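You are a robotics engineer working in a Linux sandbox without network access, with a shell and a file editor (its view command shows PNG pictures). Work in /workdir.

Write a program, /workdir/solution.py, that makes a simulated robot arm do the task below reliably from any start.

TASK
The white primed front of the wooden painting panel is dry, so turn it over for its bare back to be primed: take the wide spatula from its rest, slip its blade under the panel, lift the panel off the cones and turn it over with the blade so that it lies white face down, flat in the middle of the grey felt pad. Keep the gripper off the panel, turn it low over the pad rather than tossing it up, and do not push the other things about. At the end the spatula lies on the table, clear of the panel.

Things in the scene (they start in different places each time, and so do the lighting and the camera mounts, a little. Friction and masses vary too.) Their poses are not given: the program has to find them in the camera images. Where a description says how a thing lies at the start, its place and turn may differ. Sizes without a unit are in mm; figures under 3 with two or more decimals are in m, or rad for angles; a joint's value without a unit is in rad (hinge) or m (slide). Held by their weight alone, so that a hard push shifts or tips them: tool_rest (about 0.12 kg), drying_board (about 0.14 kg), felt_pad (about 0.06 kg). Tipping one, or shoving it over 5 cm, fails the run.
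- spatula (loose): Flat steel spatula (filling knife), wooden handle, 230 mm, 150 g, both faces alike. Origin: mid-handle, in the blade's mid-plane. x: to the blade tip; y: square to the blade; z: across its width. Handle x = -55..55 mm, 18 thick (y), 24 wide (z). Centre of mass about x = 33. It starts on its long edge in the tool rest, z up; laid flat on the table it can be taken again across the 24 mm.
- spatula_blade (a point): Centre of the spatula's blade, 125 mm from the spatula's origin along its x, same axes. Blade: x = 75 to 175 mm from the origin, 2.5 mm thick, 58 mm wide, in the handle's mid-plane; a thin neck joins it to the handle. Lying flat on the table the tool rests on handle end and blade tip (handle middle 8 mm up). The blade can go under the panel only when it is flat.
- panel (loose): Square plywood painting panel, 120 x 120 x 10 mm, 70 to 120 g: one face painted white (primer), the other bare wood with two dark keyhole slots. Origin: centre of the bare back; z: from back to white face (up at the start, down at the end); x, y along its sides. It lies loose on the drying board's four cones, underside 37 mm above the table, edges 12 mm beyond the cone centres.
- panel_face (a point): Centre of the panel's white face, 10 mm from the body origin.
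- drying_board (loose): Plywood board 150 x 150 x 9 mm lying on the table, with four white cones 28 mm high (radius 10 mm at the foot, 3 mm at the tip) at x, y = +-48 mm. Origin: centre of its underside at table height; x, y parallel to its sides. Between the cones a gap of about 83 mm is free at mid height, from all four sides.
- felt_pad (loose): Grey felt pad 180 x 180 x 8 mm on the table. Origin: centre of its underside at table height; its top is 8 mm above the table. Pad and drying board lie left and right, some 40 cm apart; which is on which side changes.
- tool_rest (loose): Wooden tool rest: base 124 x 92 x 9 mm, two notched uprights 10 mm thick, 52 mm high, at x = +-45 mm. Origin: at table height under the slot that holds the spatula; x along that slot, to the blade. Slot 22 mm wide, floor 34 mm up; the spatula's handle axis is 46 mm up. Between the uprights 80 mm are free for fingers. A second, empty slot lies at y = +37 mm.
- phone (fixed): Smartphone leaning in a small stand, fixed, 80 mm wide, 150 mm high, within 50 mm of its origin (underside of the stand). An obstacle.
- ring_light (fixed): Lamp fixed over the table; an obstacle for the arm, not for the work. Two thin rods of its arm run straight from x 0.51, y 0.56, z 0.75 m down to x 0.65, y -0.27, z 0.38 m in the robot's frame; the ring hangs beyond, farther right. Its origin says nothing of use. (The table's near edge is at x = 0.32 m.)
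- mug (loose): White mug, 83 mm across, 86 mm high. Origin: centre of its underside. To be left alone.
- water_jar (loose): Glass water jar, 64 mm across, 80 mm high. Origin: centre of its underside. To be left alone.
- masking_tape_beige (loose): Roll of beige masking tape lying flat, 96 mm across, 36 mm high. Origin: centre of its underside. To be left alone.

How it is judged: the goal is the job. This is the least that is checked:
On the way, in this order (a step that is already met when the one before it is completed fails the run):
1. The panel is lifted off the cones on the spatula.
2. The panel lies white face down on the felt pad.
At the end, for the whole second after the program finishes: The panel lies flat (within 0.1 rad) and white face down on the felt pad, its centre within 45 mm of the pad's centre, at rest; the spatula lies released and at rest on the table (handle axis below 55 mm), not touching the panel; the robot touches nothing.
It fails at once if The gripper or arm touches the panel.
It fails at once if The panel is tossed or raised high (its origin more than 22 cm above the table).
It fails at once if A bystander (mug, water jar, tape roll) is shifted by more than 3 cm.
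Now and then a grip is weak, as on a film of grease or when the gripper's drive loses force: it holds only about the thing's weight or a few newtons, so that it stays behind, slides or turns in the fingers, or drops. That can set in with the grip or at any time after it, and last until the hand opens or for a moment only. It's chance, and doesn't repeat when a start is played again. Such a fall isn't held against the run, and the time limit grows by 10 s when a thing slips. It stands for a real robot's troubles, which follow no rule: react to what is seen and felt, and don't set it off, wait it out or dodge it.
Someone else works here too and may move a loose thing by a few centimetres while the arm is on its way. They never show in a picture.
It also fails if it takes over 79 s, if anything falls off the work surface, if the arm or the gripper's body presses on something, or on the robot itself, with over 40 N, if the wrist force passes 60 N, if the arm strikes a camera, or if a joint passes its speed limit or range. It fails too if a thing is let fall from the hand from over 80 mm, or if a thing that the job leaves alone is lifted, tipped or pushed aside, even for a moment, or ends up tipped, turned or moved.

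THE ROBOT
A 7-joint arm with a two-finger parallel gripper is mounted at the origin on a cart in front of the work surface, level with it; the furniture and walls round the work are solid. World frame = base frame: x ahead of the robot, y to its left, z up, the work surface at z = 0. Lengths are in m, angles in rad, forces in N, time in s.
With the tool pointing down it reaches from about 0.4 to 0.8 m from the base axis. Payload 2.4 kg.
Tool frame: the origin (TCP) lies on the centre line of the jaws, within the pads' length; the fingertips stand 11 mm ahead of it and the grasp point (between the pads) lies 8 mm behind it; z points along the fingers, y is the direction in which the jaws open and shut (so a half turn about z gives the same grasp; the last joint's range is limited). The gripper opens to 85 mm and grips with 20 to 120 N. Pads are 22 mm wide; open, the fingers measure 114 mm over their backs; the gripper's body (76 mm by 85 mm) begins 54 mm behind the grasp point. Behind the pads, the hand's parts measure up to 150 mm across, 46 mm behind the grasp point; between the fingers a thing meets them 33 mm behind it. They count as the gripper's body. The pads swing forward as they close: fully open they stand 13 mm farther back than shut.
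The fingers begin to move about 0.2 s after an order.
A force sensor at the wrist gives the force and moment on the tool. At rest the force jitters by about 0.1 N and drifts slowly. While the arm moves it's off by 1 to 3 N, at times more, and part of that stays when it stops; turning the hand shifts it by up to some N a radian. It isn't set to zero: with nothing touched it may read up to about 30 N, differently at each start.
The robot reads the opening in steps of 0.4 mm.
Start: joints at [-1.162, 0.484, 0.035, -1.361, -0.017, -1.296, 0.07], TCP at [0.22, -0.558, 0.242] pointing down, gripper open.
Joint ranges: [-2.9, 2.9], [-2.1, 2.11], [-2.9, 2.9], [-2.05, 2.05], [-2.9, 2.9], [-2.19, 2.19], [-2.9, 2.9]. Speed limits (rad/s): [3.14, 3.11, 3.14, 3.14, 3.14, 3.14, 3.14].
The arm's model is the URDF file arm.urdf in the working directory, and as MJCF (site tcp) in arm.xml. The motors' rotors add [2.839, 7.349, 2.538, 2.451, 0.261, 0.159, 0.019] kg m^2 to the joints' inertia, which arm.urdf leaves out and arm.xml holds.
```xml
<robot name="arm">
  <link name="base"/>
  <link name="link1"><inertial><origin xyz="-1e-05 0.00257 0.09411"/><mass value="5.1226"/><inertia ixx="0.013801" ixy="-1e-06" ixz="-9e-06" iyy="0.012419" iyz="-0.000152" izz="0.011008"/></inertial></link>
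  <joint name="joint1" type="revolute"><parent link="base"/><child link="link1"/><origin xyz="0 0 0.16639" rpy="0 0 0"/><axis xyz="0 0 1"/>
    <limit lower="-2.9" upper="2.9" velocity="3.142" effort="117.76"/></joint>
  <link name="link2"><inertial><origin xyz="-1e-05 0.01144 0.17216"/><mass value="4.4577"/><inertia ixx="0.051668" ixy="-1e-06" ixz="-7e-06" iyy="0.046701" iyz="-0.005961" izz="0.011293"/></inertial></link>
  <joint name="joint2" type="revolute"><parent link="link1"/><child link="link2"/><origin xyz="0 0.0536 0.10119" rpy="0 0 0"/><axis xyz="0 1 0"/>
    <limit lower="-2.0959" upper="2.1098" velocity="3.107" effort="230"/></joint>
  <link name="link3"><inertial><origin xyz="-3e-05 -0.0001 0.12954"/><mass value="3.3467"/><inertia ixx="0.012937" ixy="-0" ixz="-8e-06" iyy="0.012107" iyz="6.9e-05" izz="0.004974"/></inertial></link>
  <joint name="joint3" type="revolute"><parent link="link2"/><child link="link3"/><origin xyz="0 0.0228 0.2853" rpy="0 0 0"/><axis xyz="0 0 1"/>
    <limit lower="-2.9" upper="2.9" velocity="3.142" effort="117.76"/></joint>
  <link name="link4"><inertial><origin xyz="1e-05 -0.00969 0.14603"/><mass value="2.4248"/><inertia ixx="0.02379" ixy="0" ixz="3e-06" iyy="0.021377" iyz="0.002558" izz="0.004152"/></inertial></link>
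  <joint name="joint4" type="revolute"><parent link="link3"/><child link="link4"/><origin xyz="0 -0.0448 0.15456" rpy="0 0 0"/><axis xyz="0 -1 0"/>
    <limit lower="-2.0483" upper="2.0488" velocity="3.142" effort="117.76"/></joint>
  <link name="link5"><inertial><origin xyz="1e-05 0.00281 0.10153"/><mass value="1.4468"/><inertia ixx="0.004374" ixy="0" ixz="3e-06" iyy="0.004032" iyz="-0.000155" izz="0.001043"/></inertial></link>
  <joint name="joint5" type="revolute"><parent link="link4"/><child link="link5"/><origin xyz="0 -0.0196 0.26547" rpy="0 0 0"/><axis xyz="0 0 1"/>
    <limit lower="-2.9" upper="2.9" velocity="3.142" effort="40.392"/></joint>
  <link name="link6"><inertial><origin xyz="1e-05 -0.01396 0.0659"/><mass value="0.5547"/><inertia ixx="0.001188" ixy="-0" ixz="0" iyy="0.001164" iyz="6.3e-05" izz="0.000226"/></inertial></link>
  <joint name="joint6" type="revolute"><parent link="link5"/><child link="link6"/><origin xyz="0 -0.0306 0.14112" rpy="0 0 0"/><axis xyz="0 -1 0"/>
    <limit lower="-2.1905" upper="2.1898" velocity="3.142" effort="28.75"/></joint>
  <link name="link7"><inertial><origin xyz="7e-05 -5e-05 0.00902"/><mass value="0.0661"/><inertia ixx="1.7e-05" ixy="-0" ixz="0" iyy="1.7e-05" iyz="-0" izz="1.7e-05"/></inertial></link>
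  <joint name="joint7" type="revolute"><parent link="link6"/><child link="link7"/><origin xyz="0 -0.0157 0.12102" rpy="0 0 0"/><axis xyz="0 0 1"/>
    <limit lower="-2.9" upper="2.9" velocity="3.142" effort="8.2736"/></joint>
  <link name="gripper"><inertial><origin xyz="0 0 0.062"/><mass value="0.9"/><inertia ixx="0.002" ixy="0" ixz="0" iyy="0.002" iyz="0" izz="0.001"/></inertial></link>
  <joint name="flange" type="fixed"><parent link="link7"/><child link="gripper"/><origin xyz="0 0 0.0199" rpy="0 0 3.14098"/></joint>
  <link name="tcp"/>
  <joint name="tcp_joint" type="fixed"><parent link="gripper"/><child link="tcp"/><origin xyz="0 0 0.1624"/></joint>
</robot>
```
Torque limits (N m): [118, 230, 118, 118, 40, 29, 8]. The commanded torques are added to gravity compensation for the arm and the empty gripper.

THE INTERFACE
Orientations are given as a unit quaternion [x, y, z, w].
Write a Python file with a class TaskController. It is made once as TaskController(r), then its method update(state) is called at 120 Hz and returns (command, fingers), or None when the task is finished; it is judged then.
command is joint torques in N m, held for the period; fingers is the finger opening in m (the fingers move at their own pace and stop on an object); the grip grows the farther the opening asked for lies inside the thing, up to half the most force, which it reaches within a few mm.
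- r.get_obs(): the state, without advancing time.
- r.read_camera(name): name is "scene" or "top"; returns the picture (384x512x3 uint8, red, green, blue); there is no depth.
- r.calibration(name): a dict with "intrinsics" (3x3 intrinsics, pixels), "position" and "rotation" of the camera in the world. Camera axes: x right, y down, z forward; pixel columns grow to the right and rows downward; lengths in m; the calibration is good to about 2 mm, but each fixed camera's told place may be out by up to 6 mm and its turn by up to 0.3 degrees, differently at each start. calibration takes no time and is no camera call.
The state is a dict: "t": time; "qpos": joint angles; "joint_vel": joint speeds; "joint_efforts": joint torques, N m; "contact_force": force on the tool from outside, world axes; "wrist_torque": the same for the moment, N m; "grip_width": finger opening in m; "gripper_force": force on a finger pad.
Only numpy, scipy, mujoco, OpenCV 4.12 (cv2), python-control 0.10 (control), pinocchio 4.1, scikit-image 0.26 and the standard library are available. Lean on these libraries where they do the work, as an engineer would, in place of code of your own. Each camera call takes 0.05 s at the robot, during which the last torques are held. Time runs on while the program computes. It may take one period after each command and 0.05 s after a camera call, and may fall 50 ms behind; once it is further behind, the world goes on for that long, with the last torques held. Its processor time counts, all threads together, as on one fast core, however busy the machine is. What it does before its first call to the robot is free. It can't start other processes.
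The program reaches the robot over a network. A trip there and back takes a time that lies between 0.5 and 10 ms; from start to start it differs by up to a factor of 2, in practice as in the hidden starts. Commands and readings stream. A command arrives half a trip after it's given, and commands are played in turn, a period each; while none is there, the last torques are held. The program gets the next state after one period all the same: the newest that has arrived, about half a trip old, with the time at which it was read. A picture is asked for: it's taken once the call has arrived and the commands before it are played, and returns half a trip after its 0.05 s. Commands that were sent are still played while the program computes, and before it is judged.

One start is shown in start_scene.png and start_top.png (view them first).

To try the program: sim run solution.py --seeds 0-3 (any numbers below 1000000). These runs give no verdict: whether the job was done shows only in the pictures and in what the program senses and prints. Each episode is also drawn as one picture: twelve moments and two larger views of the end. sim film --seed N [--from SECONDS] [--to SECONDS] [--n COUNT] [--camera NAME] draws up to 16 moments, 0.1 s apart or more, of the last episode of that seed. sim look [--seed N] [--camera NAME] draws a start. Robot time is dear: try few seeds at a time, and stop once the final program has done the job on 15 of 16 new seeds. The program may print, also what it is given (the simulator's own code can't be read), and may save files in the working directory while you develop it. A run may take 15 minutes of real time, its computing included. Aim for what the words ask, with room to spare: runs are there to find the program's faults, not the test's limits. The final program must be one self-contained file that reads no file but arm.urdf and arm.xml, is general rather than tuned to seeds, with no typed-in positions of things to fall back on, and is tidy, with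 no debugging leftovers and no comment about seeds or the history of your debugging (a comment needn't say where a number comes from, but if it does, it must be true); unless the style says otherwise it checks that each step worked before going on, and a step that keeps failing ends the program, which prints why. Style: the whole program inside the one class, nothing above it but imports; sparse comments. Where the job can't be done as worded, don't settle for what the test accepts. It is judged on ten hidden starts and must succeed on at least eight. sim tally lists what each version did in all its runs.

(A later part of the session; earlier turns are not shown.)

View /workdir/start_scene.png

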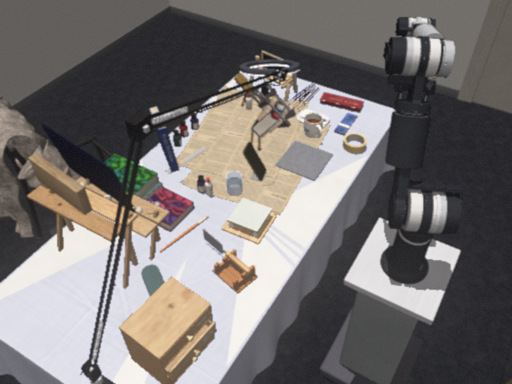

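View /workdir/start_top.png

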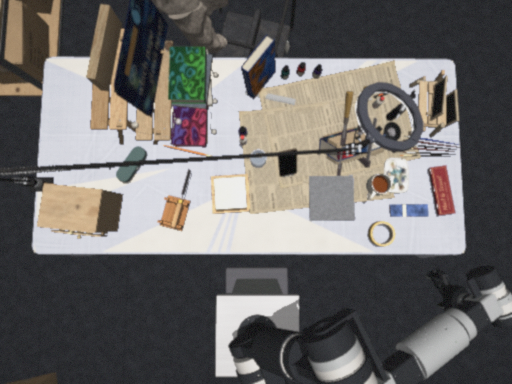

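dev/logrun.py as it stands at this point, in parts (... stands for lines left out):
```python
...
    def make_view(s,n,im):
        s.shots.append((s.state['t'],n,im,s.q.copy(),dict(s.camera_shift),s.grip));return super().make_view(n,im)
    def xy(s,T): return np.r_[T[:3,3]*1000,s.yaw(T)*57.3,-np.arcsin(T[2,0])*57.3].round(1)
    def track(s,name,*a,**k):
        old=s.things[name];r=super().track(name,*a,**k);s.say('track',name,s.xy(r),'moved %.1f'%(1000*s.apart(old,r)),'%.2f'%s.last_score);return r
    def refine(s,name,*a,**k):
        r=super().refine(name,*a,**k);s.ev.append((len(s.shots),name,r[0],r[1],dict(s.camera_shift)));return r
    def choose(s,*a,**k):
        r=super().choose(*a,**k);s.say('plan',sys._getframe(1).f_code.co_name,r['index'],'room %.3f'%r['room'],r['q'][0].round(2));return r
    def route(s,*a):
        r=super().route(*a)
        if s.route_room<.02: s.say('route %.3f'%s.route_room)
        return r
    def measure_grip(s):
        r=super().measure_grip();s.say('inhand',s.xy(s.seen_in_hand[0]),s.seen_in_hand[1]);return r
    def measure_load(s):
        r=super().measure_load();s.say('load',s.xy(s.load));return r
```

```bash
cd /workdir; cat > solution.py <<'E'
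import itertools

import cv2
import mujoco
import numpy as np
from scipy.interpolate import CubicSpline, PchipInterpolator
from scipy.spatial.transform import Rotation


class TaskController:
    """Lays the spatula flat, retakes it, scoops the panel up and tips it over on the pad.

    Poses are 4x4 matrices. The spatula's frame has x to the tip and z square to the blade;
    a grip is the hand's pose in that frame. Steps are generators of joint torques.
    """

    class Setback(Exception):
        """A step went wrong in a way that another try may mend."""

    class GiveUp(Exception):
        """The job cannot be finished."""

    FLAT_Z, FLAT_PITCH = 0.0072, 0.0337
    HOVER_Z, SLIP_Z, CARRY_Z = 0.075, 0.026, 0.055
    PAD_TOP, CONE_TOP, REST_Z = 0.008, 0.037, 0.046
    OPEN = 0.06
    LAMP_RODS = np.array([[0.51, 0.56, 0.75], [0.65, -0.27, 0.38]])
    ELBOWS = (-1.3, -0.9, -0.45, 0.0, 0.45, 0.9, 1.3)
    DRY_FRICTION = np.array([2.2, 4.4, 2.6, 2.3, 0.7, 0.46, 0.13])
    VISCOUS_FRICTION = np.array([2.0, 3.4, 2.3, 2.3, 0.33, 0.22, 0.05])

    # Spheres round the robot: frame (7 is the tool), centre, radius. The last four are the fingers.
    ARM = np.array([
        (1, 0, .023, .15, .07), (1, 0, .023, .27, .07), (3, 0, .01, 0, .075), (3, 0, .11, 0, .075),
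        (3, 0, -.02, .10, .055), (3, 0, -.02, .18, .055), (3, 0, -.02, .26, .055), (4, 0, 0, .07, .048),
        (5, 0, -.003, 0, .045), (5, 0, .036, 0, .045), (5, 0, .075, 0, .045), (5, 0, -.016, .06, .045),
        (5, 0, -.016, .12, .045), (7, 0, 0, -.13, .045), (7, 0, 0, -.09, .048),
        (7, 0, .043, -.058, .027), (7, 0, -.043, -.058, .027),
        (7, 0, .012, -.022, .016), (7, 0, -.012, -.022, .016), (7, 0, .006, 0, .011), (7, 0, -.006, 0, .011)])
    SPATULA = np.array([(x, 0, 0, .011) for x in (-.048, -.015, .02, .05)]
                       + [(x, y, 0, .005) for x in (.08, .11, .14, .172) for y in (-.026, 0, .026)])
    PANEL = np.array([(.125 + x, y, .007, .006) for x in (-.057, 0, .057) for y in (-.057, 0, .057)])

    # Rounded boxes round the things: centre, half sizes, radius.
    BOUNDS = {
        "pad": ([0, 0, 0], [.09, .09, .008], 0), "stack": ([0, 0, 0], [.068, .068, .047], 0),
        "board": ([0, 0, 0], [.065, .065, .037], 0), "turned": ([0, 0, 0], [.065, .065, .012], 0),
        "panel": ([0, 0, 0], [.065, .065, .012], 0), "rest": ([0, .018, -.046], [.062, .05, .058], 0),
        "spatula": ([.06, 0, 0], [.115, .03, .01], 0), "phone": ([.005, 0, 0], [.04, .04, .145], 0),
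        "mug": ([0, 0, 0], [.02, .02, .055], .035), "jar": ([0, 0, 0], [0, 0, .055], .035),
        "tape": ([0, 0, 0], [.03, .03, .022], .018)}

    def __init__(self, r):
        cv2.setNumThreads(1)
        self.r = r
        self.model = mujoco.MjModel.from_xml_path("arm.xml")
        self.model.opt.gravity[:] = 0
        self.model.opt.disableflags |= mujoco.mjtDisableBit.mjDSBL_CONSTRAINT
        self.data = mujoco.MjData(self.model)
        self.limit = np.abs(self.model.jnt_range).min(1)
        self.skew = np.cross(np.eye(3), self.model.jnt_axis[:, None])
        self.flange = self.pose(self.model.body_pos[-1] + self.model.site_pos[0],
                                Rotation.from_quat(self.model.body_quat[-1], scalar_first=True).as_rotvec()[2])
        self.on_edge = self.pose(roll=np.pi / 2)
        self.shapes = self.make_shapes()
        self.keep_outs = self.make_keep_outs()
        self.bends = np.random.default_rng(0).normal(size=(48, 7)) * np.linspace(0, 1, 48)[:, None]
        self.bends *= [0.2, 0.3, 0.4, 0.3, 0.3, 0.3, 0.3]

        self.things = {}
        self.views = []
        self.camera_shift = {"top": np.zeros(3), "scene": np.zeros(3)}
        self.grip = None
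        self.load = None
        self.fit_for_work = False
        self.in_rest = True
        self.unsure = False
        self.watch_force = False
        self.finished = False

        self.fingers = self.OPEN
        self.integral = np.zeros(7)
        self.wrenches = []
        self.state = r.get_obs()
        self.q = np.array(self.state["qpos"])
        self.lookout = self.q.copy()
        self.job = self.run()

    def update(self, state):
        self.dt = min(state["t"] - self.state["t"], 0.02)
        self.state = state
        torque = next(self.job, None)
        return None if torque is None else (torque, self.fingers)

    # ---- The job

    def run(self):
        failures = []
        try:
            yield from self.survey()
            while not self.finished:
                step = self.next_step()
                try:
                    yield from step()
                except self.Setback as why:
                    print(f"{step.__name__}: {why}")
                    failures.append(step.__name__)
                    self.unsure = True
                    if failures.count(step.__name__) > 3:
                        raise self.GiveUp(f"{step.__name__} keeps failing") from why
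        except self.GiveUp as why:
            print("Stopped:", why)
        yield from self.wait(0.3)

    def next_step(self):
        if self.unsure:
            return self.recover
        if self.grip is None:
            return self.check_result if "turned" in self.things and self.lies_free() else self.take
        if "turned" in self.things or not self.fit_for_work:
            return self.lay_down
        return self.scoop if self.load is None else self.turn_over

    def survey(self):
        yield from self.look()
        for name, z, turn, least in (("pad", 0, 0.79, 0.4), ("stack", 0, 0.79, 0.4), ("rest", self.REST_Z, 3.14, 0.4),
                                     ("phone", 0, 0.5, 0.3), ("mug", 0, 0, 0.3), ("jar", 0, 0, 0.3), ("tape", 0, 0, 0.3)):
            found, score = self.search(name, self.pose([0, 0, z]), turn, self.views[:1])
            if score > least:
                self.things[name] = found
            elif name in ("pad", "stack", "rest"):
                raise self.GiveUp(f"cannot find the {name}")
            yield from self.wait(0.02)
        self.align_cameras()
        self.things["spatula"] = self.things["rest"] @ self.on_edge

    def take(self):
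        """Grip the handle from above, however the spatula lies, and lift it."""
        yield from self.look()
        spatula = self.see_spatula()
        upright = abs(spatula[2, 2]) < 0.5
        fit = not upright and "turned" not in self.things and (self.lies_free() or "panel" in self.things)
        grips, bonus = self.grip_options(spatula, upright, fit)
        skip = ("spatula", "rest") if self.in_rest else ("spatula",)
        for _ in range(4):
            plan = self.choose(self.pose([[0, 0, 0.07], [0, 0, 0]]) @ (spatula @ grips)[:, None], bonus, skip)
            yield from self.travel(self.feasible(plan)["q"][0])
            yield from self.look()
            before, spatula = spatula, self.see_spatula()
            if self.apart(before, spatula) < 0.012:
                break
        else:
            raise self.Setback("the spatula does not stay put")
        grip = grips[plan["index"]]
        yield from self.line(self.raised(spatula @ grip, 0.022), 0.6)
        short = yield from self.lower(0.022)
        if short > 0.011:
            raise self.Setback("a finger came down on something")
        if short > 0:
            yield from self.line(self.raised(self.hand(), 0.002), 0.2, most=np.inf)

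        self.fingers = 0.0
        yield from self.wait(0.8)
        if abs(self.state["grip_width"] - (0.017 if upright else 0.023)) > 0.004:
            raise self.Setback("the fingers did not close on the handle")
        self.grip, self.fit_for_work, self.watch_force, self.in_rest = grip, fit, True, False
        del self.things["spatula"]
        if "panel" in self.things:
            self.load = np.linalg.inv(spatula) @ self.things.pop("panel")
        yield from self.line(self.raised(self.hand(), 0.003), 0.2, most=np.inf)
        yield from self.lift_clear()

    def lay_down(self):
        """Put the spatula on a free patch; held on edge, it is leant over so that it falls flat."""
        yield from self.look()
        self.measure_grip()
        self.track_all()
        spots = self.free_spots()
        upright = abs(self.grip[2, 1]) > 0.5
        if upright:
            rests = self.pose([[0, -0.012, 0.027], [0, 0.012, 0.027]], roll=[-0.7, 0.7]) @ self.on_edge
        else:
            rests = self.pose([[0, 0, self.FLAT_Z + 0.001]], pitch=self.FLAT_PITCH)
        hands = (spots[:, None] @ rests @ self.grip).reshape(-1, 1, 4, 4)
        plan = self.choose(self.pose([[0, 0, 0.065], [0, 0, 0]]) @ hands)
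        yield from self.travel(self.feasible(plan)["q"][0])
        yield from self.line(self.raised(hands[plan["index"], 0], 0.018), 0.6)
        self.watch_force = False
        yield from self.lower(0.018)
        yield from self.release(0.036 if upright else 0.05)
        self.things["spatula"] = spots[plan["index"] // len(rests)] @ self.pose([0, 0, self.FLAT_Z], 0, self.FLAT_PITCH)
        yield from self.line(self.hand() @ self.pose([0, 0, -0.04]), 0.8 if upright else 0.5, most=15)
        self.fingers = self.OPEN
        yield from self.line(self.raised(self.hand(), 0.06), 0.5)

    def scoop(self):
        self.track_all()
        for _ in range(4):
            plan, before = self.feasible(self.plan_scoop(self.grip)), self.things["stack"]
            yield from self.travel(plan["q"][0])
            yield from self.look()
            if self.apart(before, self.track("stack")) > 0.012:
                continue
            offset = self.measure_grip()
            if not self.fit_for_work:
                raise self.Setback("the spatula has turned in the fingers")
            yield from self.line(self.scoop_paths()[plan["index"], 1] @ self.grip, 0.6)
            yield from self.look()
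            if self.apart(before, self.track("stack")) < 0.014:
                break
            yield from self.lift_clear()
        else:
            raise self.Setback("the drying board does not stay put")
        path = self.scoop_paths()[plan["index"]] @ self.pose([0, -0.5 * offset, 0]) @ self.grip
        yield from self.line(path[1], 0.25)
        yield from self.line(path[3], 1.7, most=5)
        empty = yield from self.weigh()
        yield from self.line(self.raised(path[3], self.CONE_TOP + 0.005 - self.SLIP_Z), 0.8)
        if (yield from self.weigh()) - empty < 0.04:
            raise self.Setback("the blade does not bear the panel")
        self.things["board"] = self.things.pop("stack")
        self.load = np.linalg.inv(self.spatula()) @ self.raised(self.things["board"], self.spatula()[2, 3] + 0.00125)
        yield from self.line(path[4], 0.4, laden=True)

    def turn_over(self):
        yield from self.look()
        self.track_all()
        for _ in range(4):
            plan, before = self.feasible(self.plan_tip(self.grip, self.q)), self.things["pad"]
            yield from self.travel(plan["q"][0], laden=True)
            yield from self.look()
            self.measure_load()
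            if self.apart(before, self.track("pad")) < 0.012:
                break
        else:
            raise self.Setback("the pad does not stay put")
        path = self.tip_path(*plan["choice"], np.linspace(0, 6, 37)) @ self.grip
        yield from self.line(path[0], 0.3, laden=True)
        # Half-way over, going on is safer for the panel than going back, even with a weak grip.
        self.watch_force = False
        yield from self.follow(self.trace(path[:25]), 3.4)
        yield from self.follow(self.trace(path[24:]), 1.4)
        self.load = None
        yield from self.wait(0.4)
        yield from self.line(self.raised(path[0], 0.03), 1.4)
        yield from self.look()
        if not self.see_turned():
            raise self.Setback("the panel has not come down bare side up on the pad")

    def check_result(self):
        yield from self.look()
        self.see_spatula()
        if not self.see_turned():
            raise self.Setback("the panel is no longer seen on the pad")
        if self.lies_free():
            off = np.hypot(*(self.things["turned"] - self.things["pad"])[:2, 3])
            if off > 0.04:
                raise self.GiveUp(f"the panel is turned, but lies {1000 * off:.0f} mm from the pad's centre")
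            print(f"Done: the panel lies bare side up, {1000 * off:.0f} mm from the pad's centre.")
            self.finished = True

    def recover(self):
        """Keep an empty spatula, to lay it down and retake it; otherwise let go and take stock."""
        self.watch_force = self.fit_for_work = False
        yield from self.wait(0.3)
        if self.grip is not None and self.state["grip_width"] > 0.012:
            if self.load is None and ("stack" in self.things or "turned" in self.things):
                yield from self.lift_clear()
                self.unsure = False
                return
            yield from self.lower(self.spatula()[2, 3] - self.FLAT_Z - 0.001, ignore_moment=True)
        if self.grip is not None:
            self.things["spatula"] = self.spatula()
            if self.load is not None:
                self.things["panel"] = self.spatula() @ self.load
        yield from self.release(0.05)
        yield from self.line(self.raised(self.hand(), max(0.13 - self.hand()[2, 3], 0.01)), 0.8, most=20)
        self.fingers = self.OPEN
        yield from self.travel(self.lookout)
        yield from self.look()
        yield from self.take_stock()
        self.unsure = False

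    def take_stock(self):
        self.track_all()
        board = self.things.pop("stack", None)
        board = self.things.pop("board", board)
        last_panel = self.things.pop("panel", None)
        self.things.pop("turned", None)
        on_cones, score = self.match_near("panel", self.raised(board, self.CONE_TOP))
        if score > 0.5 and np.hypot(*(on_cones - board)[:2, 3]) < 0.025:
            self.things["stack"] = board
        else:
            self.things["board"] = board
        yield from self.wait(0.02)
        if "stack" in self.things or self.see_turned():
            yield from self.find_spatula()
            return
        if last_panel is None:
            raise self.GiveUp("the panel is neither on the cones nor turned over on the pad")
        last = self.things["spatula"]
        spatula, score = self.match_near("handle", self.pose([*last[:2, 3], self.FLAT_Z], self.yaw(last), self.FLAT_PITCH), 0.4)
        panel, panel_score = self.match_near("panel", spatula @ self.pose([0.135, 0, 0.002]), 0.5)
        x, y, _ = (np.linalg.inv(spatula) @ panel)[:3, 3]
        if min(score, panel_score) < 0.35 or not 0.1 < x < 0.172 or abs(y) > 0.026:
            raise self.GiveUp("the panel has come off the blade and lies where the blade cannot get under it")
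        self.things.update(spatula=spatula, panel=panel)

    # ---- Handling

    def spatula(self):
        return self.hand() @ np.linalg.inv(self.grip)

    def grip_options(self, spatula, upright, for_work):
        """Grips with the hand pointing down, near the centre of mass if there is room, either way round."""
        places = [0.016] if self.in_rest else [0.029, 0.005, -0.02]
        above = [0, 0, 0.002 if upright else 0.0135 - self.FLAT_Z]
        hands = [self.pose((spatula @ [x, 0, 0, 1])[:3] + above, self.yaw(spatula) + turn, np.pi)
                 for x in places for turn in (0, np.pi)]
        grips = np.linalg.inv(spatula) @ hands
        bonus = np.repeat(places, 2) * 1.2
        if for_work:
            bonus += np.tile([self.rate_grip(grip) for grip in grips[:2]], len(places))
        return grips, bonus

    def lift_clear(self):
        """Raise the spatula to travel height, first drawing it out if its blade is between the cones."""
        spatula = self.spatula()
        if "stack" in self.things and spatula[2, 3] < 0.046 and abs(spatula[2, 2]) > 0.5:
            x, y, _ = (np.linalg.inv(spatula) @ self.things["stack"])[:3, 3]
            if 0 < x < 0.245 and abs(y) < 0.05:
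                yield from self.line(self.raised(self.hand(), self.SLIP_Z - 0.002 - spatula[2, 3]), 0.6, most=15)
                yield from self.line(self.pose((x - 0.26) * spatula[:3, 0] * [1, 1, 0]) @ self.hand(), 1.4)
        height = self.CARRY_Z if self.load is not None else self.HOVER_Z if abs(spatula[2, 2]) > 0.5 else 0.115
        if spatula[2, 3] > 0.035 and self.load is None and not self.fit_for_work:
            height = max(height, 0.115)
        if self.spatula()[2, 3] < height:
            yield from self.line(self.raised(self.hand(), height - self.spatula()[2, 3]), 0.8, most=15)

    def lower(self, depth, ignore_moment=False):
        """Go down slowly until something is touched; returns how far short of the depth that was."""
        goal = self.raised(self.hand(), -depth)
        try:
            yield from self.line(goal, 0.2 + depth / 0.025, most=4, moment=np.inf if ignore_moment else 0.2)
        except self.Setback:
            if self.grip is not None and self.state["grip_width"] < 0.012:
                raise
            return self.hand()[2, 3] - goal[2, 3]
        return 0.0

    def release(self, opening):
        self.grip = self.load = None
        self.fingers = opening
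        yield from self.wait(0.6)

    def blade_moment(self, wrenches):
        """Wrist moment that a weight on the blade increases."""
        return np.mean(wrenches, 0)[3:] @ self.grip[1, :3]

    def weigh(self):
        yield from self.wait(0.2)
        return self.blade_moment(self.wrenches[-18:])

    def watch_grip(self, laden):
        if self.grip is None:
            return
        if self.state["grip_width"] < 0.012:
            raise self.Setback("the spatula has dropped")
        if self.watch_force and self.state["gripper_force"] < 30:
            raise self.Setback("the grip has gone weak")
        if laden and self.blade_moment(self.wrenches[-24:-12]) - self.blade_moment(self.wrenches[-6:]) > 0.055:
            raise self.Setback("the blade has lost its load")

    # ---- Planning

    def make_keep_outs(self):
        """Rounded boxes (pose, half sizes, radius): the lamp's rods and the crowded rim of the bench."""
        a, b = self.LAMP_RODS
        rod, length = b - a, np.linalg.norm(b - a)
        rods = self.pose((a + b) / 2, np.arctan2(rod[1], rod[0]), np.arcsin(-rod[2] / length))
        rim = [([0.80, -0.45, 0], [0.16, 0.24, 0.34]), ([0.92, 0, 0], [0.2, 1, 0.1]),
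               ([0.50, 0.80, 0], [0.14, 0.27, 0.195]), ([0.95, 0.6, 0], [0.23, 0.26, 0.45])]
        return [(rods, [length / 2 + 0.07, 0, 0.015], 0.018)] + [(self.pose(c), h, 0) for c, h in rim]

    def obstacles(self, skip=()):
        return self.keep_outs + [(T @ self.pose(self.BOUNDS[name][0]), *self.BOUNDS[name][1:])
                                 for name, T in self.things.items() if name not in skip]

    @staticmethod
    def gaps(centres, radii, obstacles):
        gap = np.full(centres.shape[:-1], np.inf, np.float32)
        points = centres.reshape(-1, 3).T.astype(np.float32)
        for T, half, rounding in obstacles:
            inverse = np.linalg.inv(T).astype(np.float32)
            d = np.abs(inverse[:3, :3] @ points + inverse[:3, 3:]) - np.float32(half)[:, None]
            d = np.sqrt((np.maximum(d, 0) ** 2).sum(0)) + np.minimum(d.max(0), 0) - rounding
            gap = np.minimum(gap, d.reshape(gap.shape))
        return gap - radii

    def spheres(self, q, grip=None, laden=False):
        balls = self.ARM.copy()
        balls[-4:, 2] += np.sign(balls[-4:, 2]) * (self.OPEN if grip is None else 0.024) / 2
        if grip is not None:
            held = np.vstack([self.SPATULA, self.PANEL]) if laden else self.SPATULA
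            held = np.c_[np.full(len(held), 7), (held[:, :3] - grip[:3, 3]) @ grip[:3, :3], held[:, 3]]
            balls = np.vstack([balls, held])
        T = self.frames(q)[:, balls[:, 0].astype(int)]
        return np.einsum("nsij,sj->nsi", T[..., :3, :3], balls[:, 1:4]) + T[..., :3, 3], balls[:, 4]

    def margin(self, Q, obstacles, grip, laden=False):
        """Room left in each posture, in m; joint limits and singularities are scaled to match."""
        q = Q.reshape(-1, 7)
        centres, radii = self.spheres(q, grip, laden)
        small = radii < 0.02
        gap = self.gaps(centres, radii, obstacles) * (1 + small)
        gap = np.minimum(gap, centres[..., 2] - radii + 0.05 * small + 0.015 * (radii < 0.03))
        joints = np.minimum((self.limit - np.abs(q)).min(1) - 0.02, np.minimum(-q[:, 5] - 0.15, -q[:, 3] - 0.3))
        return np.minimum(gap.min(1), 0.35 * joints).reshape(Q.shape[:-1])

    def choose(self, paths, bonus=0.0, skip=(), grip=None, start=None):
        """Pick the hand path and elbow angle that leave most room and need least motion."""
        index = np.repeat(np.arange(len(paths)), len(self.ELBOWS))
        Q, reached = self.solve(paths[index], self.guess(paths[index, 0], np.tile(self.ELBOWS, len(paths))))
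        Q[..., 6] -= 2 * np.pi * np.round((Q[..., 6].max(1) + Q[..., 6].min(1))[:, None] / (4 * np.pi))
        room = np.full(len(Q), -1.0)
        if reached.any():
            room[reached] = self.margin(Q[reached], self.obstacles(skip), self.grip if grip is None else grip).min(1)
        motion = np.abs(Q[:, 0] - (self.q if start is None else start)) @ [1, 1, 1, 1, 0.7, 0.7, 0.5]
        motion += np.abs(np.diff(Q, axis=1)).max(2).sum(1) + 1.5 * np.abs(Q[:, 0, 2])
        worth = np.minimum(room, 0.04) + 3 * np.minimum(room - 0.015, 0) - 0.002 * motion
        worth += np.broadcast_to(bonus, len(paths))[index]
        best = worth.argmax()
        return {"index": index[best], "q": Q[best], "room": room[best], "worth": worth[best]}

    def feasible(self, plan):
        if plan["room"] < -0.008:
            raise self.Setback("no posture leaves enough room")
        return plan

    def table_room(self, spots):
        """Free table round a spatula lying at each spot, fingers included, and where those would be."""
        outline = np.array([(-.055, 0, 0, .012), (0, 0, 0, .02), (.029, 0, 0, .04), (.1, 0, 0, .03), (.15, 0, 0, .037)])
        centres = (outline[:, :3] @ spots[:, :3, :3].transpose(0, 2, 1) + spots[:, None, :3, 3]) * [1, 1, 0]
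        to_rim = np.minimum(centres[..., 0] - 0.32, 0.70 - centres[..., 0]) - outline[:, 3]
        return np.minimum(self.gaps(centres, outline[:, 3], self.obstacles(("spatula",))), to_rim).min(1), centres[:, 2]

    def lies_free(self):
        spatula = self.things["spatula"]
        return spatula[2, 3] < 0.01 and spatula[2, 2] > 0.99 and self.table_room(spatula[None])[0][0] > -0.004

    def free_spots(self):
        """The roomiest place to lay the spatula for each heading, leaving out the poor ones."""
        grid = np.array(list(itertools.product(np.arange(0.38, 0.66, 0.02), np.arange(-0.3, 0.4, 0.02),
                                               np.arange(-12, 12) * np.pi / 12)))
        spots = self.pose(grid * [1, 1, 0], grid[:, 2])
        gap, hand = self.table_room(spots)
        worth = np.minimum(gap, 0.05) + 0.01 * gap - 0.3 * np.maximum(0.46 - np.hypot(*hand[:, :2].T), 0)
        worth = (worth - 0.15 * np.maximum(hand[:, 0] - 0.52, 0)).reshape(-1, 24)
        best = worth.argmax(0) * 24 + np.arange(24)
        return spots[best[worth.max(0) > worth.max() - 0.02]]

    def scoop_paths(self):
        """Spatula paths through each gap between the cones: wait, lower, enter, under the panel, lift."""
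        steps = self.pose([[-0.215, 0, self.HOVER_Z], [-0.215, 0, self.SLIP_Z], [-0.14, 0, self.SLIP_Z],
                           [-0.076, 0, self.SLIP_Z], [-0.076, 0, self.CARRY_Z]])
        return np.array([self.things["stack"] @ self.pose(yaw=side * np.pi / 2) @ self.pose([-0.048, 0, 0], skew) @ steps
                         for side in range(4) for skew in (0, -0.13, 0.13)])

    def plan_scoop(self, grip):
        return self.choose(self.scoop_paths() @ grip, np.tile([0, -0.03, -0.03], 4), ("stack", "spatula"), grip)

    def tip_path(self, heading, steep, phase):
        """Spatula poses that stand the panel on its far edge (phase 0 to 4), then push it over (4 to 6)."""
        pitch = np.array([0, 0.18, 0.32, 0.6, steep, steep, steep])
        reach = np.array([0.028, 0.028, 0.028, 0.028, 0.06, 0.075, 0.09])
        lean = np.array([*pitch[:5], (steep + 1.85) / 2, 1.85])
        keys = np.c_[-reach * np.cos(lean), reach * np.sin(lean), pitch]
        keys[:2, 1] = self.CARRY_Z - self.PAD_TOP + 0.00125, 0.015
        ahead, z, pitch = PchipInterpolator(np.arange(7), keys)(phase).T
        aside = 0 if self.load is None else -self.load[1, 3]
        edge = self.pose(self.things["pad"][:3, 3], heading) @ self.pose([-0.069, aside, self.PAD_TOP])
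        return edge @ self.pose(np.c_[ahead, 0 * z, z], 0, pitch) @ self.pose([-0.175, 0, -0.00125])

    def plan_tip(self, grip, start):
        turns, steeps = np.array(list(itertools.product(np.arange(24) * np.pi / 12, (1.15, 0.92)))).T
        choices = np.c_[turns + self.yaw(self.things["pad"]), steeps]
        paths = np.array([self.tip_path(*choice, [0, 1, 3, 4, 6]) for choice in choices])
        bonus = 0.06 * (steeps - 1.15) - 0.008 * np.abs(np.sin(2 * turns))
        plan = self.choose(paths @ grip, bonus, ("pad", "spatula", "panel"), grip, start)
        return {**plan, "choice": choices[plan["index"]]}

    def rate_grip(self, grip):
        if "stack" not in self.things:
            return self.plan_tip(grip, self.q)["worth"]
        scoop = self.plan_scoop(grip)
        return scoop["worth"] + self.plan_tip(grip, scoop["q"][-1])["worth"]

    def route(self, goal, laden):
        """Bend the straight joint move to the goal just enough to clear everything; a load is kept level."""
        s = np.linspace(0, 1, 17)[:, None]
        obstacles = self.obstacles()
        ends = self.margin(np.array([self.q, goal]), obstacles, self.grip, laden).min()
        enough = min(0.024 if laden else 0.035, ends - 0.003)
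        best = -np.inf, None, None
        for bends in np.split(self.bends, [1, 16]):
            Q = self.q + s * (goal - self.q) + 4 * s * (1 - s) * bends[:, None]
            hands = self.frames(Q.reshape(-1, 7))[:, 7]
            if laden:
                blade = hands @ np.linalg.inv(self.grip)
                blade = self.pose(blade[:, :3, 3] * [1, 1, 0] + [0, 0, self.CARRY_Z], self.yaw(blade))
                q, reached = self.solve((blade @ self.grip)[:, None], Q.reshape(-1, 7), 6)
                Q, room = q.reshape(Q.shape), np.where(reached.reshape(len(Q), -1).all(1), 1.0, -1.0)
            else:
                heights = hands[:, 2, 3].reshape(len(Q), -1)
                room = (heights - heights[0, [0, -1]].min()).min(1) + 0.05
            room = np.minimum(room, self.margin(Q, obstacles, self.grip, laden).min(1))
            worth = np.minimum(room, enough) - 0.004 * np.linalg.norm(bends, axis=1)
            if worth.max() > best[0]:
                best = worth.max(), room[worth.argmax()], Q[worth.argmax()]
            if room.max() >= enough:
                break
        return self.feasible({"room": best[1] - min(ends, 0), "q": best[2]})["q"]

    # ---- Kinematics

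    @staticmethod
    def pose(position=(0, 0, 0), yaw=0.0, pitch=0.0, roll=0.0):
        position = np.asarray(position, float)
        angles = np.stack(np.broadcast_arrays(yaw, pitch, roll, position[..., 0])[:3], -1).astype(float)
        T = np.tile(np.eye(4), angles.shape[:-1] + (1, 1))
        T[..., :3, :3] = Rotation.from_euler("ZYX", angles).as_matrix()
        T[..., :3, 3] = position
        return T

    @staticmethod
    def yaw(T):
        return np.arctan2(T[..., 1, 0], T[..., 0, 0])

    @staticmethod
    def apart(A, B):
        return np.linalg.norm((A - B)[:3, 3]) + 0.05 * np.linalg.norm((A - B)[:3, 0])

    def raised(self, T, height):
        return self.pose([0, 0, height]) @ T

    def frames(self, q):
        T = np.zeros((len(q), 8, 4, 4))
        q = q[..., None, None]
        T[:, :7, :3, :3] = np.eye(3) + np.sin(q) * self.skew + (1 - np.cos(q)) * (self.skew @ self.skew)
        T[:, :7, :3, 3], T[:, :7, 3, 3], T[:, 7] = self.model.body_pos[1:8], 1, self.flange
        for i in range(1, 8):
            T[:, i] = T[:, i - 1] @ T[:, i]
        return T

    def hand(self):
        return self.frames(self.q[None])[0, 7]

    def guess(self, goals, elbow):
        wrist = goals[:, :3, 3] - 0.3 * goals[:, :3, 2]
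        q = np.array([0, 0.6, 0, -1.7, 0, -0.9, 0]) + np.outer(elbow, [-0.6, 0, 1, 0, -1, 0, 0])
        q[:, 0] += np.arctan2(wrist[:, 1], wrist[:, 0])
        q[:, 1] += 0.4 * np.abs(elbow)
        R = self.frames(q)[:, 7, :3, :3].transpose(0, 2, 1) @ goals[:, :3, :3]
        q[:, 6] = np.arctan2(R[:, 1, 0] - R[:, 0, 1], R[:, 0, 0] + R[:, 1, 1])
        return q

    def solve(self, goals, q, first=12):
        """Damped least squares for many hand paths at once; joint 3 stays put and so fixes the elbow."""
        q, free, Q, reached = q.copy(), [0, 1, 3, 4, 5, 6], [], True
        for k in range(goals.shape[1]):
            for _ in range(6 if k else first):
                T = self.frames(q)
                axes = np.einsum("njab,jb->nja", T[:, :7, :3, :3], self.model.jnt_axis)
                J = np.concatenate([np.cross(axes, T[:, 7:, :3, 3] - T[:, :7, :3, 3]), 0.3 * axes], 2)[:, free]
                R = goals[:, k, :3, :3] @ T[:, 7, :3, :3].transpose(0, 2, 1)
                turn = 0.5 * (R - R.transpose(0, 2, 1))[:, [2, 0, 1], [1, 2, 0]]
                error = np.c_[goals[:, k, :3, 3] - T[:, 7, :3, 3], 0.3 * turn]
                if np.abs(error).max() < 1e-5:
                    break
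                step = np.linalg.solve(J @ J.transpose(0, 2, 1) + 5e-5 * np.eye(6), J @ error[..., None])[..., 0]
                q[:, free] += step / np.maximum(1, 2 * np.abs(step).max(1, keepdims=True))
            reached &= (np.abs(error).max(1) < 5e-4) & (np.trace(R, axis1=1, axis2=2) > 2)
            Q.append(q.copy())
        return np.stack(Q, 1), reached

    def trace(self, path):
        Q, reached = self.solve(path[None], self.q[None])
        if not reached[0] or (np.abs(Q) > self.limit - 0.01).any():
            raise self.Setback("a move is out of reach")
        return Q[0]

    # ---- Motion

    def servo(self, speed=0.0, accel=0.0):
        """Computed torque with friction feed-forward and an integral; also logs the wrench in tool axes."""
        R = self.hand()[:3, :3]
        self.wrenches = self.wrenches[-47:] + [np.r_[self.state["contact_force"] @ R, self.state["wrist_torque"] @ R]]
        error = self.q - self.state["qpos"]
        self.data.qpos[:], self.data.qvel[:] = self.state["qpos"], speed
        self.data.qacc[:] = accel + 400 * error + 36 * (speed - self.state["joint_vel"])
        mujoco.mj_inverse(self.model, self.data)
        lead = speed + 0.012 * accel
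        friction = 0.85 * self.DRY_FRICTION * np.tanh((lead + 2 * error) / 0.008) + self.VISCOUS_FRICTION * lead
        most = np.array([4, 6, 4, 4, 2, 2, 0.5])
        self.integral = np.clip(self.integral + [4000, 7000, 3000, 3000, 400, 300, 30] * error * self.dt, -most, most)
        ceiling = np.array([100, 150, 100, 90, 35, 25, 7])
        return np.clip(self.data.qfrc_inverse + friction + self.integral, -ceiling, ceiling)

    def wait(self, seconds):
        end = self.state["t"] + seconds
        while True:
            yield self.servo()
            if self.state["t"] >= end:
                return

    def follow(self, Q, seconds, most=10, moment=np.inf, laden=False):
        """Run along a joint path with a minimum-jerk time law; stop at a sudden force or a failing grip."""
        path = CubicSpline(np.linspace(0, 1, len(Q)), np.vstack([self.q, Q[1:]]))
        t = np.linspace(0, 1, 41)
        curve = CubicSpline(t, path(t ** 3 * (10 - 15 * t + 6 * t * t)), bc_type="clamped")
        seconds = max(seconds, np.abs(curve(t, 1) / [1.3, 1.3, 1.5, 1.5, 1.8, 1.8, 2.0]).max(),
                      np.sqrt(np.abs(curve(t, 2) / [3, 3, 4, 4, 6, 6, 8]).max()))
        yield from self.wait(0.03)
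        start, usual, s = self.state["t"], np.mean(self.wrenches[-4:], 0), 0
        while s < 1:
            s = min((self.state["t"] - start) / seconds, 1)
            self.q = curve(s)
            yield self.servo(curve(s, 1) / seconds, curve(min(s + 0.012 / seconds, 1), 2) / seconds ** 2)
            change = np.mean(self.wrenches[-2:], 0) - usual
            usual += change * self.dt / 0.5
            if np.linalg.norm(change[:3]) > most or np.linalg.norm(change[3:]) > moment:
                self.q = np.array(self.state["qpos"])
                raise self.Setback("the hand ran into something")
            try:
                self.watch_grip(laden)
            except self.Setback:
                for k in np.arange(24)[::-1] / 24:
                    s = min(s + k * self.dt / seconds, 1)
                    self.q = curve(s)
                    yield self.servo(k * curve(s, 1) / seconds, -5 * curve(s, 1) / seconds)
                raise
        yield from self.wait(0.05)

    def line(self, goal, seconds, **guards):
        start, s = self.hand(), np.linspace(0, 1, 9)[:, None]
        turn = Rotation.from_matrix(goal[:3, :3] @ start[:3, :3].T).as_rotvec()
        path = start + s[..., None] * (goal - start)
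        path[:, :3, :3] = Rotation.from_rotvec(s * turn).as_matrix() @ start[:3, :3]
        yield from self.follow(self.trace(path), seconds, **guards)

    def travel(self, goal, laden=False):
        Q = self.route(goal, laden)
        hands = self.frames(Q)[:, 7]
        length = np.linalg.norm(np.diff(hands[:, :3, 3], axis=0), axis=1).sum()
        if laden:
            seconds = 0.6 + max(length / 0.18, np.ptp(np.unwrap(self.yaw(hands))) / 1.1)
        else:
            seconds = 0.4 + length / (0.55 if self.grip is None else 0.3)
        yield from self.follow(Q, seconds, most=14, laden=laden)

    # ---- Vision

    def make_shapes(self):
        """Each thing as convex parts: corners, the log colour step into the part at its outline, and its colour.

        A colour is the mean and spread of log red/green, log green/blue and log brightness.
        """
        white, grey = ((0, 0, 0), (.12, .14, .45)), ((0, 0, -.55), (.1, .13, .5))
        wood, orange = ((.15, .4, -.2), (.16, .17, .9)), ((.46, .5, -.6), (.16, .25, .9))

        def part(corners, step=None, colour=None, rings=(0.25, 0.65)):
            corners = np.array(corners) / 1000
            top = corners[corners[:, 2] == corners[:, 2].max()] if len(corners) > 4 else corners
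            middle = top.mean(0)
            probes = np.vstack([middle + k * (p - middle) for k in rings for p in (top, (top + np.roll(top, 1, 0)) / 2)])
            return {"corners": corners, "step": step, "colour": colour, "probes": probes}

        def box(x0, x1, y0, y1, z0, z1):
            return [(x, y, z) for z in (z0, z1) for x, y in ((x0, y0), (x1, y0), (x1, y1), (x0, y1))]

        def drum(radius, z0, z1):
            return [(radius * np.cos(a), radius * np.sin(a), z) for z in (z0, z1) for a in np.arange(12) * np.pi / 6]

        board = part(box(-75, 75, -75, 75, 0, 9), None, wood, (0.88,))
        handle = part(box(-55, 55, -11, 11, -7.5, 7.5), None, ((.2, .42, -.3), (.13, .14, .9)), (0.7,))
        blade = part(box(75, 175, -29, 29, -1, 1), None, ((0, 0, -.4), (.1, .12, 1.2)), (0.7,))
        return {
            "pad": [part(box(-90, 90, -90, 90, 0, 8), (-1, 0, 0), grey, (0.5, 0.85))],
            "stack": [board, part(box(-60, 60, -60, 60, 46, 47), (0, 0, 1), white)],
            "board": [board],
            "panel": [part(box(-60, 60, -60, 60, 9, 10), (0, 0, 1), ((0, 0, -.1), (.12, .14, .7)))],
            "turned": [part(box(-60, 60, -60, 60, 0, 10), (1.5, 0, -1.5), wood)],
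            "rest": [part(box(-62, 62, -27.5, 64.5, -46, -37), (1, 0, -1), orange),
                     part(box(-55, 55, -8, 8, -11, 11), None, wood), part(box(75, 175, -1, 1, -29, 29))],
            "spatula": [handle, blade],
            "handle": [handle, {**handle, "step": (1.5, 0, -1.5)}],
            "phone": [part([(-37, -36, 16), (37, -36, 137), (37, 36, 137), (-37, 36, 16)], (0, -1, 0),
                           ((0, 0, -2.2), (.3, .3, .8)))],
            "mug": [part(drum(41, 0, 86)), part(drum(34, 74, 75), (1, -1, 0), ((.6, .6, -1), (.25, .35, .7)))],
            "jar": [part(drum(32, 0, 80), (-1, 0, 1), ((-.07, -.06, -.35), (.07, .08, .3)))],
            "tape": [part(drum(48, 0, 36), None, wood, (0.9,)), part(drum(37, 35, 36), (-1, 0, 1))]}

    def look(self):
        yield from self.wait(0.08)
        self.views = []
        for name in ("top", "scene"):
            self.views.append(self.make_view(name, self.r.read_camera(name)))
            yield from self.wait(0.02)

    def make_view(self, name, image):
        calibration = self.r.calibration(name)
        log = np.log(image.astype(np.float32) + 12)
        red, green, blue = cv2.split(log)
        blurred = [(cv2.GaussianBlur(log, (0, 0), sigma), 1.25 * sigma + 0.75) for sigma in (1.3, 0.6)]
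        view = {"name": name, "position": np.array(calibration["position"]),
                "matrix": calibration["intrinsics"] @ Rotation.from_quat(calibration["rotation"]).as_matrix().T,
                "colour": cv2.merge([red - green, green - blue, green - np.percentile(green[::4, ::4], 97)]),
                "slopes": [[cv2.Sobel(b, -1, dx, 1 - dx, ksize=1, scale=scale) for dx in (1, 0)] for b, scale in blurred],
                "open": np.ones(image.shape[:2], np.float32)}
        centres, radii = self.spheres(self.q[None])
        radii = radii * calibration["intrinsics"][0, 0] / np.linalg.norm(centres[0] - view["position"], axis=1)
        for x, y, radius in zip(*np.vstack(self.pixels(view, np.eye(4)[None], centres[0])), radii):
            cv2.circle(view["open"], (round(x), round(y)), round(radius + 1), 0, -1)
        rods = np.vstack(self.pixels(view, np.eye(4)[None], self.LAMP_RODS)).T
        cv2.polylines(view["open"], [np.int32(rods.round())], False, 0, 10)
        return view

    def pixels(self, view, poses, points):
        M = poses[:, :3].copy()
        M[:, :, 3] -= view["position"] + self.camera_shift[view["name"]]
        u = np.float32(view["matrix"] @ M).reshape(-1, 4) @ np.float32(np.c_[points, np.ones(len(points))].T)
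        return u[0::3] / u[2::3], u[1::3] / u[2::3]

    def outline(self, view, T, corners, spacing):
        picture = np.vstack(self.pixels(view, T[None], corners)).T.copy()
        hull = corners[cv2.convexHull(picture, returnPoints=False)[:, 0]]
        edges = np.roll(hull, -1, 0) - hull
        lengths = np.linalg.norm(edges, axis=1)
        counts = (lengths / spacing + 0.3).astype(int)
        along = np.concatenate([(np.arange(n) + 0.5) / n for n in counts])
        edge = np.repeat(np.arange(len(hull)), counts)
        return hull[edge] + along[:, None] * edges[edge], (edges / lengths[:, None])[edge]

    def edge_score(self, name, poses, views, fine=True):
        """Mean contrast across the thing's outline, per pose; what the arm hides counts as middling."""
        scores = []
        for view, part in itertools.product(views, self.shapes[name]):
            points, tangents = self.outline(view, poses[len(poses) // 2], part["corners"], 0.007 if fine else 0.016)
            x, y = self.pixels(view, poses, points)
            x1, y1 = self.pixels(view, poses, points + 0.004 * tangents)
            length = np.hypot(x1 - x, y1 - y) + 1e-6
            gx, gy = (cv2.remap(g, x, y, cv2.INTER_LINEAR) for g in view["slopes"][fine])
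            slope = gx * ((y - y1) / length)[..., None] + gy * ((x1 - x) / length)[..., None]
            step = slope @ np.float32(part["step"]) if part["step"] else np.sqrt(slope ** 2 @ np.float32([.5] * 3))
            scores.append(0.3 + (step / (np.abs(step) + 0.2) - 0.3) * cv2.remap(view["open"], x, y, cv2.INTER_LINEAR))
        return np.hstack(scores).mean(1)

    def colour_score(self, name, poses, views):
        scores = []
        for view, part in itertools.product(views, self.shapes[name]):
            if part["colour"]:
                x, y = self.pixels(view, poses, part["probes"])
                mean, spread = np.float32(part["colour"])
                off = ((cv2.remap(view["colour"], x, y, cv2.INTER_LINEAR) - mean) / spread) ** 2 @ np.float32([.5] * 3)
                scores.append(0.5 + ((np.exp(-off) - 0.5) * cv2.remap(view["open"], x, y, cv2.INTER_LINEAR)).mean(1))
        return np.mean(scores, 0)

    def match(self, name, T, shifts, turn, views, keep=250):
        """The best pose among level shifts and turns of T, and its score from 0 to 1."""
        best = -np.inf, None
        for angle in np.linspace(-turn, turn, 2 * round(turn / 0.1) + 1):
            poses = np.tile(self.pose(T[:3, 3], angle) @ self.pose(-T[:3, 3]) @ T, (len(shifts), 1, 1))
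            poses[:, :2, 3] += shifts
            colour = self.colour_score(name, poses, views)
            likely = np.argsort(-colour)[:keep]
            score = self.edge_score(name, poses[likely], views, False) + 0.5 * colour[likely]
            if score.max() > best[0]:
                best = score.max(), poses[likely[score.argmax()]]
        return self.refine(name, best[1], views)

    def refine(self, name, T, views, steps=(0.003, 0.0015, 0.0007)):
        grid = np.array(list(itertools.product(range(-2, 3), repeat=3)))
        for step in steps:
            poses = self.pose(T[:3, 3] + grid * [step, step, 0], grid[:, 2] * step * 8) @ self.pose(-T[:3, 3]) @ T
            score = self.edge_score(name, poses, views)
            T = poses[score.argmax()]
        return T, (2 * score.max() + self.colour_score(name, T[None], views)[0]) / 3

    def search(self, name, T, turn, views):
        table = np.array(list(itertools.product(np.arange(0.34, 0.78, 0.008), np.arange(-0.58, 0.58, 0.008))))
        colour = self.colour_score(name, self.pose(np.c_[table, np.zeros(len(table))]) @ T, views)
        return self.match(name, T, table[np.argsort(-colour)[:1000]], turn, views)

    def match_near(self, name, T, turn=0.3, span=0.056):
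        steps = np.arange(-span, span + 1e-6, 0.007)
        return self.match(name, T, np.array(list(itertools.product(steps, steps))), turn, self.views)

    def track(self, name, shape=None, turn=0.3):
        found, score = self.match_near(shape or name, self.things[name], turn)
        if score < 0.36:
            raise self.Setback(f"lost sight of the {name}")
        self.things[name] = found
        return found

    def track_all(self):
        """Follow whatever is in plain view and may have been moved."""
        for name in ("pad", "stack", "board", "mug", "jar", "tape"):
            if name in self.things:
                found, score = self.match_near(name, self.things[name], 0.2 * (name in ("pad", "stack", "board")))
                if score > 0.52:
                    self.things[name] = found

    def align_cameras(self):
        """Split the cameras' disagreement on where things lie between the two."""
        steps = np.arange(-16, 17) * 0.0015
        shifts = np.array(list(itertools.product(steps, steps, [0])))
        score = sum(self.edge_score(name, self.pose(shifts) @ self.things[name], self.views[1:])
                    for name in ("pad", "stack", "rest"))
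        shift = shifts[score.argmax()]
        self.camera_shift = {"top": 0.4 * shift, "scene": -0.6 * shift}
        self.things = {name: self.pose(0.4 * shift) @ T for name, T in self.things.items()}

    def see_spatula(self):
        if not self.in_rest:
            return self.track("spatula", "handle" if "panel" in self.things else None, 0.4)
        self.things["spatula"], _ = self.refine("spatula", self.track("rest") @ self.on_edge, self.views, (0.0015, 0.0007))
        return self.things["spatula"]

    def see_turned(self):
        self.track_all()
        found, score = self.match_near("turned", self.raised(self.things["pad"], self.PAD_TOP), 0.8)
        if score > 0.5:
            self.things["turned"] = found
        return score > 0.5

    def find_spatula(self):
        """Try each way in which a fallen spatula can lie: flat, propped up, on edge, or still in its rest."""
        last = self.things["spatula"]
        rest, _ = self.match_near("rest", self.things["rest"])
        racked, racked_score = self.refine("spatula", rest @ self.on_edge, self.views, (0.002, 0.001))
        best = racked_score + 0.02, racked
        steps = np.arange(-20, 21) * 0.008
        shifts = np.array(list(itertools.product(steps, steps)))
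        lies = {0: [(self.FLAT_Z, self.FLAT_PITCH), (0.016, 0), (0.022, -0.24), (0.04, 0.22), (0.046, 0), (0.055, 0)],
                np.pi / 2: [(0.019, -0.13), (0.027, -0.13), (0.05, 0), (0.05, 0.15)]}
        for roll, options in lies.items():
            start = self.pose([*last[:2, 3], options[0][0]], self.yaw(last), options[0][1], roll)
            rough, _ = self.match("spatula", start, shifts, 1.6, self.views[:1], 400)
            for z, pitch in options:
                yield from self.wait(0.01)
                found, score = self.match_near("spatula", self.pose([*rough[:2, 3], z], self.yaw(rough), pitch, roll), 0.1, 0.021)
                score += 0.015 * (z == self.FLAT_Z)
                if score > best[0]:
                    best = score, found
        if best[0] < 0.42:
            raise self.Setback("cannot find the spatula")
        self.in_rest = best[1] is racked
        self.things["spatula"] = best[1]
        if self.in_rest:
            self.things["rest"] = rest

    def measure_grip(self):
        """See whether the spatula has turned in the fingers; returns how far aside the cameras place it."""
        turns = np.arange(-24, 25) * 0.05
        slides = np.array(list(itertools.product(np.arange(-2, 3) * 0.005, np.arange(-3, 4) * 0.003, (0, 0.007))))
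        held, scores = np.linalg.inv(self.grip), []
        for turn in turns:
            scores.append(self.edge_score("spatula", self.hand() @ self.pose(slides, 0, turn) @ held, self.views))
        scores = np.array(scores)
        turn, slide = np.unravel_index(scores.argmax(), scores.shape)
        if scores.max() > scores[23:26].max() + 0.04:
            self.grip = np.linalg.inv(self.pose(slides[slide] * [1, 0, 1], 0, turns[turn]) @ held)
            self.fit_for_work = False
        return slides[scores[24].argmax(), 1] * self.grip[1, 1]

    def measure_load(self):
        found, score = self.match_near("panel", self.spatula() @ self.load, 0.1, 0.021)
        if score < 0.38:
            raise self.Setback("the panel is not seen on the blade")
        self.load = np.linalg.inv(self.spatula()) @ found
E
python - <<'E'
s=open('/workdir/dev/logrun.py').read()
s=s[:s.index("    def track(s")]+'''    def track(s,name,*a,**k):
        old=s.things[name];r=super().track(name,*a,**k);m=s.apart(old,r)
        if m>.006 or s.ev[-1][3]<.48: s.say('track',name,s.xy(r),'moved %.1f'%(1000*m),'%.2f'%s.ev[-1][3])
        return r
    def track_all(s):
        old=dict(s.things);super().track_all()
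        for n in old:
            if np.linalg.norm((old[n]-s.things[n])[:3,3])>.008: s.say('MOVED',n,s.xy(old[n]),s.xy(s.things[n]))
    def refine(s,name,*a,**k):
        r=super().refine(name,*a,**k);s.ev.append((len(s.shots),name,r[0],r[1],dict(s.camera_shift)));return r
    def feasible(s,r):
        if r['room']<.015: s.say('tight',sys._getframe(1).f_code.co_name,r.get('index'),'room %.3f'%r['room'],r['q'][0].round(2))
        return super().feasible(r)
    def measure_grip(s):
        g=s.grip;r=super().measure_grip()
        if g is not s.grip: s.say('TURNED IN HAND',s.xy(np.linalg.inv(s.grip)@g))
        if s.where().startswith('sc') or abs(r)>.007: s.say('aside',r)
        return r
    def measure_load(s):
        r=super().measure_load();s.say('load',s.xy(s.load),'%.2f'%s.ev[-1][3]);return r
    def weigh(s):
        r=yield from super().weigh()
        if hasattr(s,'w0'): s.say('weight %.3f'%(r-s.w0));del s.w0
        else: s.w0=r
        return r
    def recover(s):
        s.say('RECOVER');yield from super().recover();s.say('recovered',{n:s.xy(T) for n,T in s.things.items() if n in('spatula','panel','stack','turned')},s.in_rest)
    def check_result(s):
        yield from super().check_result()
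        if s.finished:
            h=s.heading;d=(s.things['turned']-s.things['pad'])[:2,3]*1e3;s.say('landed ahead %.0f aside %.0f'%(d@[np.cos(h[0]),np.sin(h[0])],d@[-np.sin(h[0]),np.cos(h[0])]),'head %.0f steep %.2f'%(h[0]*57.3,h[1]),'mingrip %.0f'%min([l[0]['gripper_force'] for l in s.log if l[3].split('/')[0] in('scoop','turn_over')]))
    def tip_path(s,h,st,p):
        s.heading=h,st;return super().tip_path(h,st,p)
'''
open('/workdir/dev/logrun.py','w').write(s)
E
cat > dev/offplan.py <<'E'
from offline import *
class P(TC):
    def wait(s,x): return iter(())
    def feasible(s,r):
        s.txt+=' %s:%.0f'%(sys._getframe(1).f_code.co_name[:2],1e3*r['room']);return r
def go(c,q,laden=False): c.route(q,laden);c.q=q
def plan(c):
    c.txt='';sp=c.things['spatula'];G,b=c.grip_options(sp,True,False)
    p=c.choose(c.pose([[0,0,.07],[0,0,0]])@(sp@G)[:,None],b,('spatula','rest'));c.txt+=' A%.0f'%(p['room']*1e3);go(c,p['q'][0]);c.grip=G[p['index']];del c.things['spatula'];c.in_rest=False
    spots=c.free_spots();rests=c.pose([[0,-.012,.027],[0,.012,.027]],roll=[-.7,.7])@c.on_edge
    H=(spots[:,None]@rests@c.grip).reshape(-1,1,4,4);p=c.choose(c.pose([[0,0,.065],[0,0,0]])@H);sp=spots[p['index']//2]@c.pose([0,0,c.FLAT_Z],0,c.FLAT_PITCH)
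    c.txt+=' lay%.0f(%.0f)'%(p['room']*1e3,1e3*c.table_room(sp[None])[0][0]);go(c,p['q'][0]);c.grip=None;c.things['spatula']=sp
    c.q=c.trace((c.raised(H[p['index'],0]@c.pose([0,0,-.04]),.06))[None])[0]
    G,b=c.grip_options(sp,False,True);p=c.choose(c.pose([[0,0,.07],[0,0,0]])@(sp@G)[:,None],b,('spatula',));c.txt+=' B%.0f/%d'%(p['room']*1e3,p['index']);go(c,p['q'][0]);c.grip=G[p['index']];del c.things['spatula']
    p=c.plan_scoop(c.grip);c.txt+=' scoop%.0f/%d/%.1f'%(p['room']*1e3,p['index'],p['q'][0,2]);go(c,p['q'][0]);c.q=p['q'][-1];c.things['board']=c.things.pop('stack')
    p=c.plan_tip(c.grip,c.q);c.txt+=' tip%.0f/%.0f/%.2f/%.1f dq7=%.1f'%(p['room']*1e3,p['choice'][0]*57.3,p['choice'][1],p['q'][0,2],p['q'][0,6]-c.q[6]);go(c,p['q'][0],True)
    path=c.tip_path(*p['choice'],np.linspace(0,6,37))@c.grip;Q=c.trace(path);c.txt+=' dense%.0f'%(1e3*c.margin(Q,c.obstacles(('pad',)),c.grip).min())
    c.q=Q[-1];Qs=[];c.follow=lambda Q,*a,**k:(Qs.append(Q),iter(()))[1];list(c.line(c.raised(path[0],.03),1));c.txt+=' back%.0f'%(1e3*c.margin(Qs[0],c.obstacles(('pad',)),c.grip).min())
if __name__=='__main__':
  for i,d in enumerate(D):
    c=P(R(d));list(c.survey());t=time.time();ph=c.things['phone'][:2,3]
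    try: plan(c)
    except c.Setback as e: c.txt+=' FAIL '+str(e)
    print(i,'%.1f'%(time.time()-t),len(c.things),ph,c.txt)
E
cd dev; OMP_NUM_THREADS=1 python offplan.py
```

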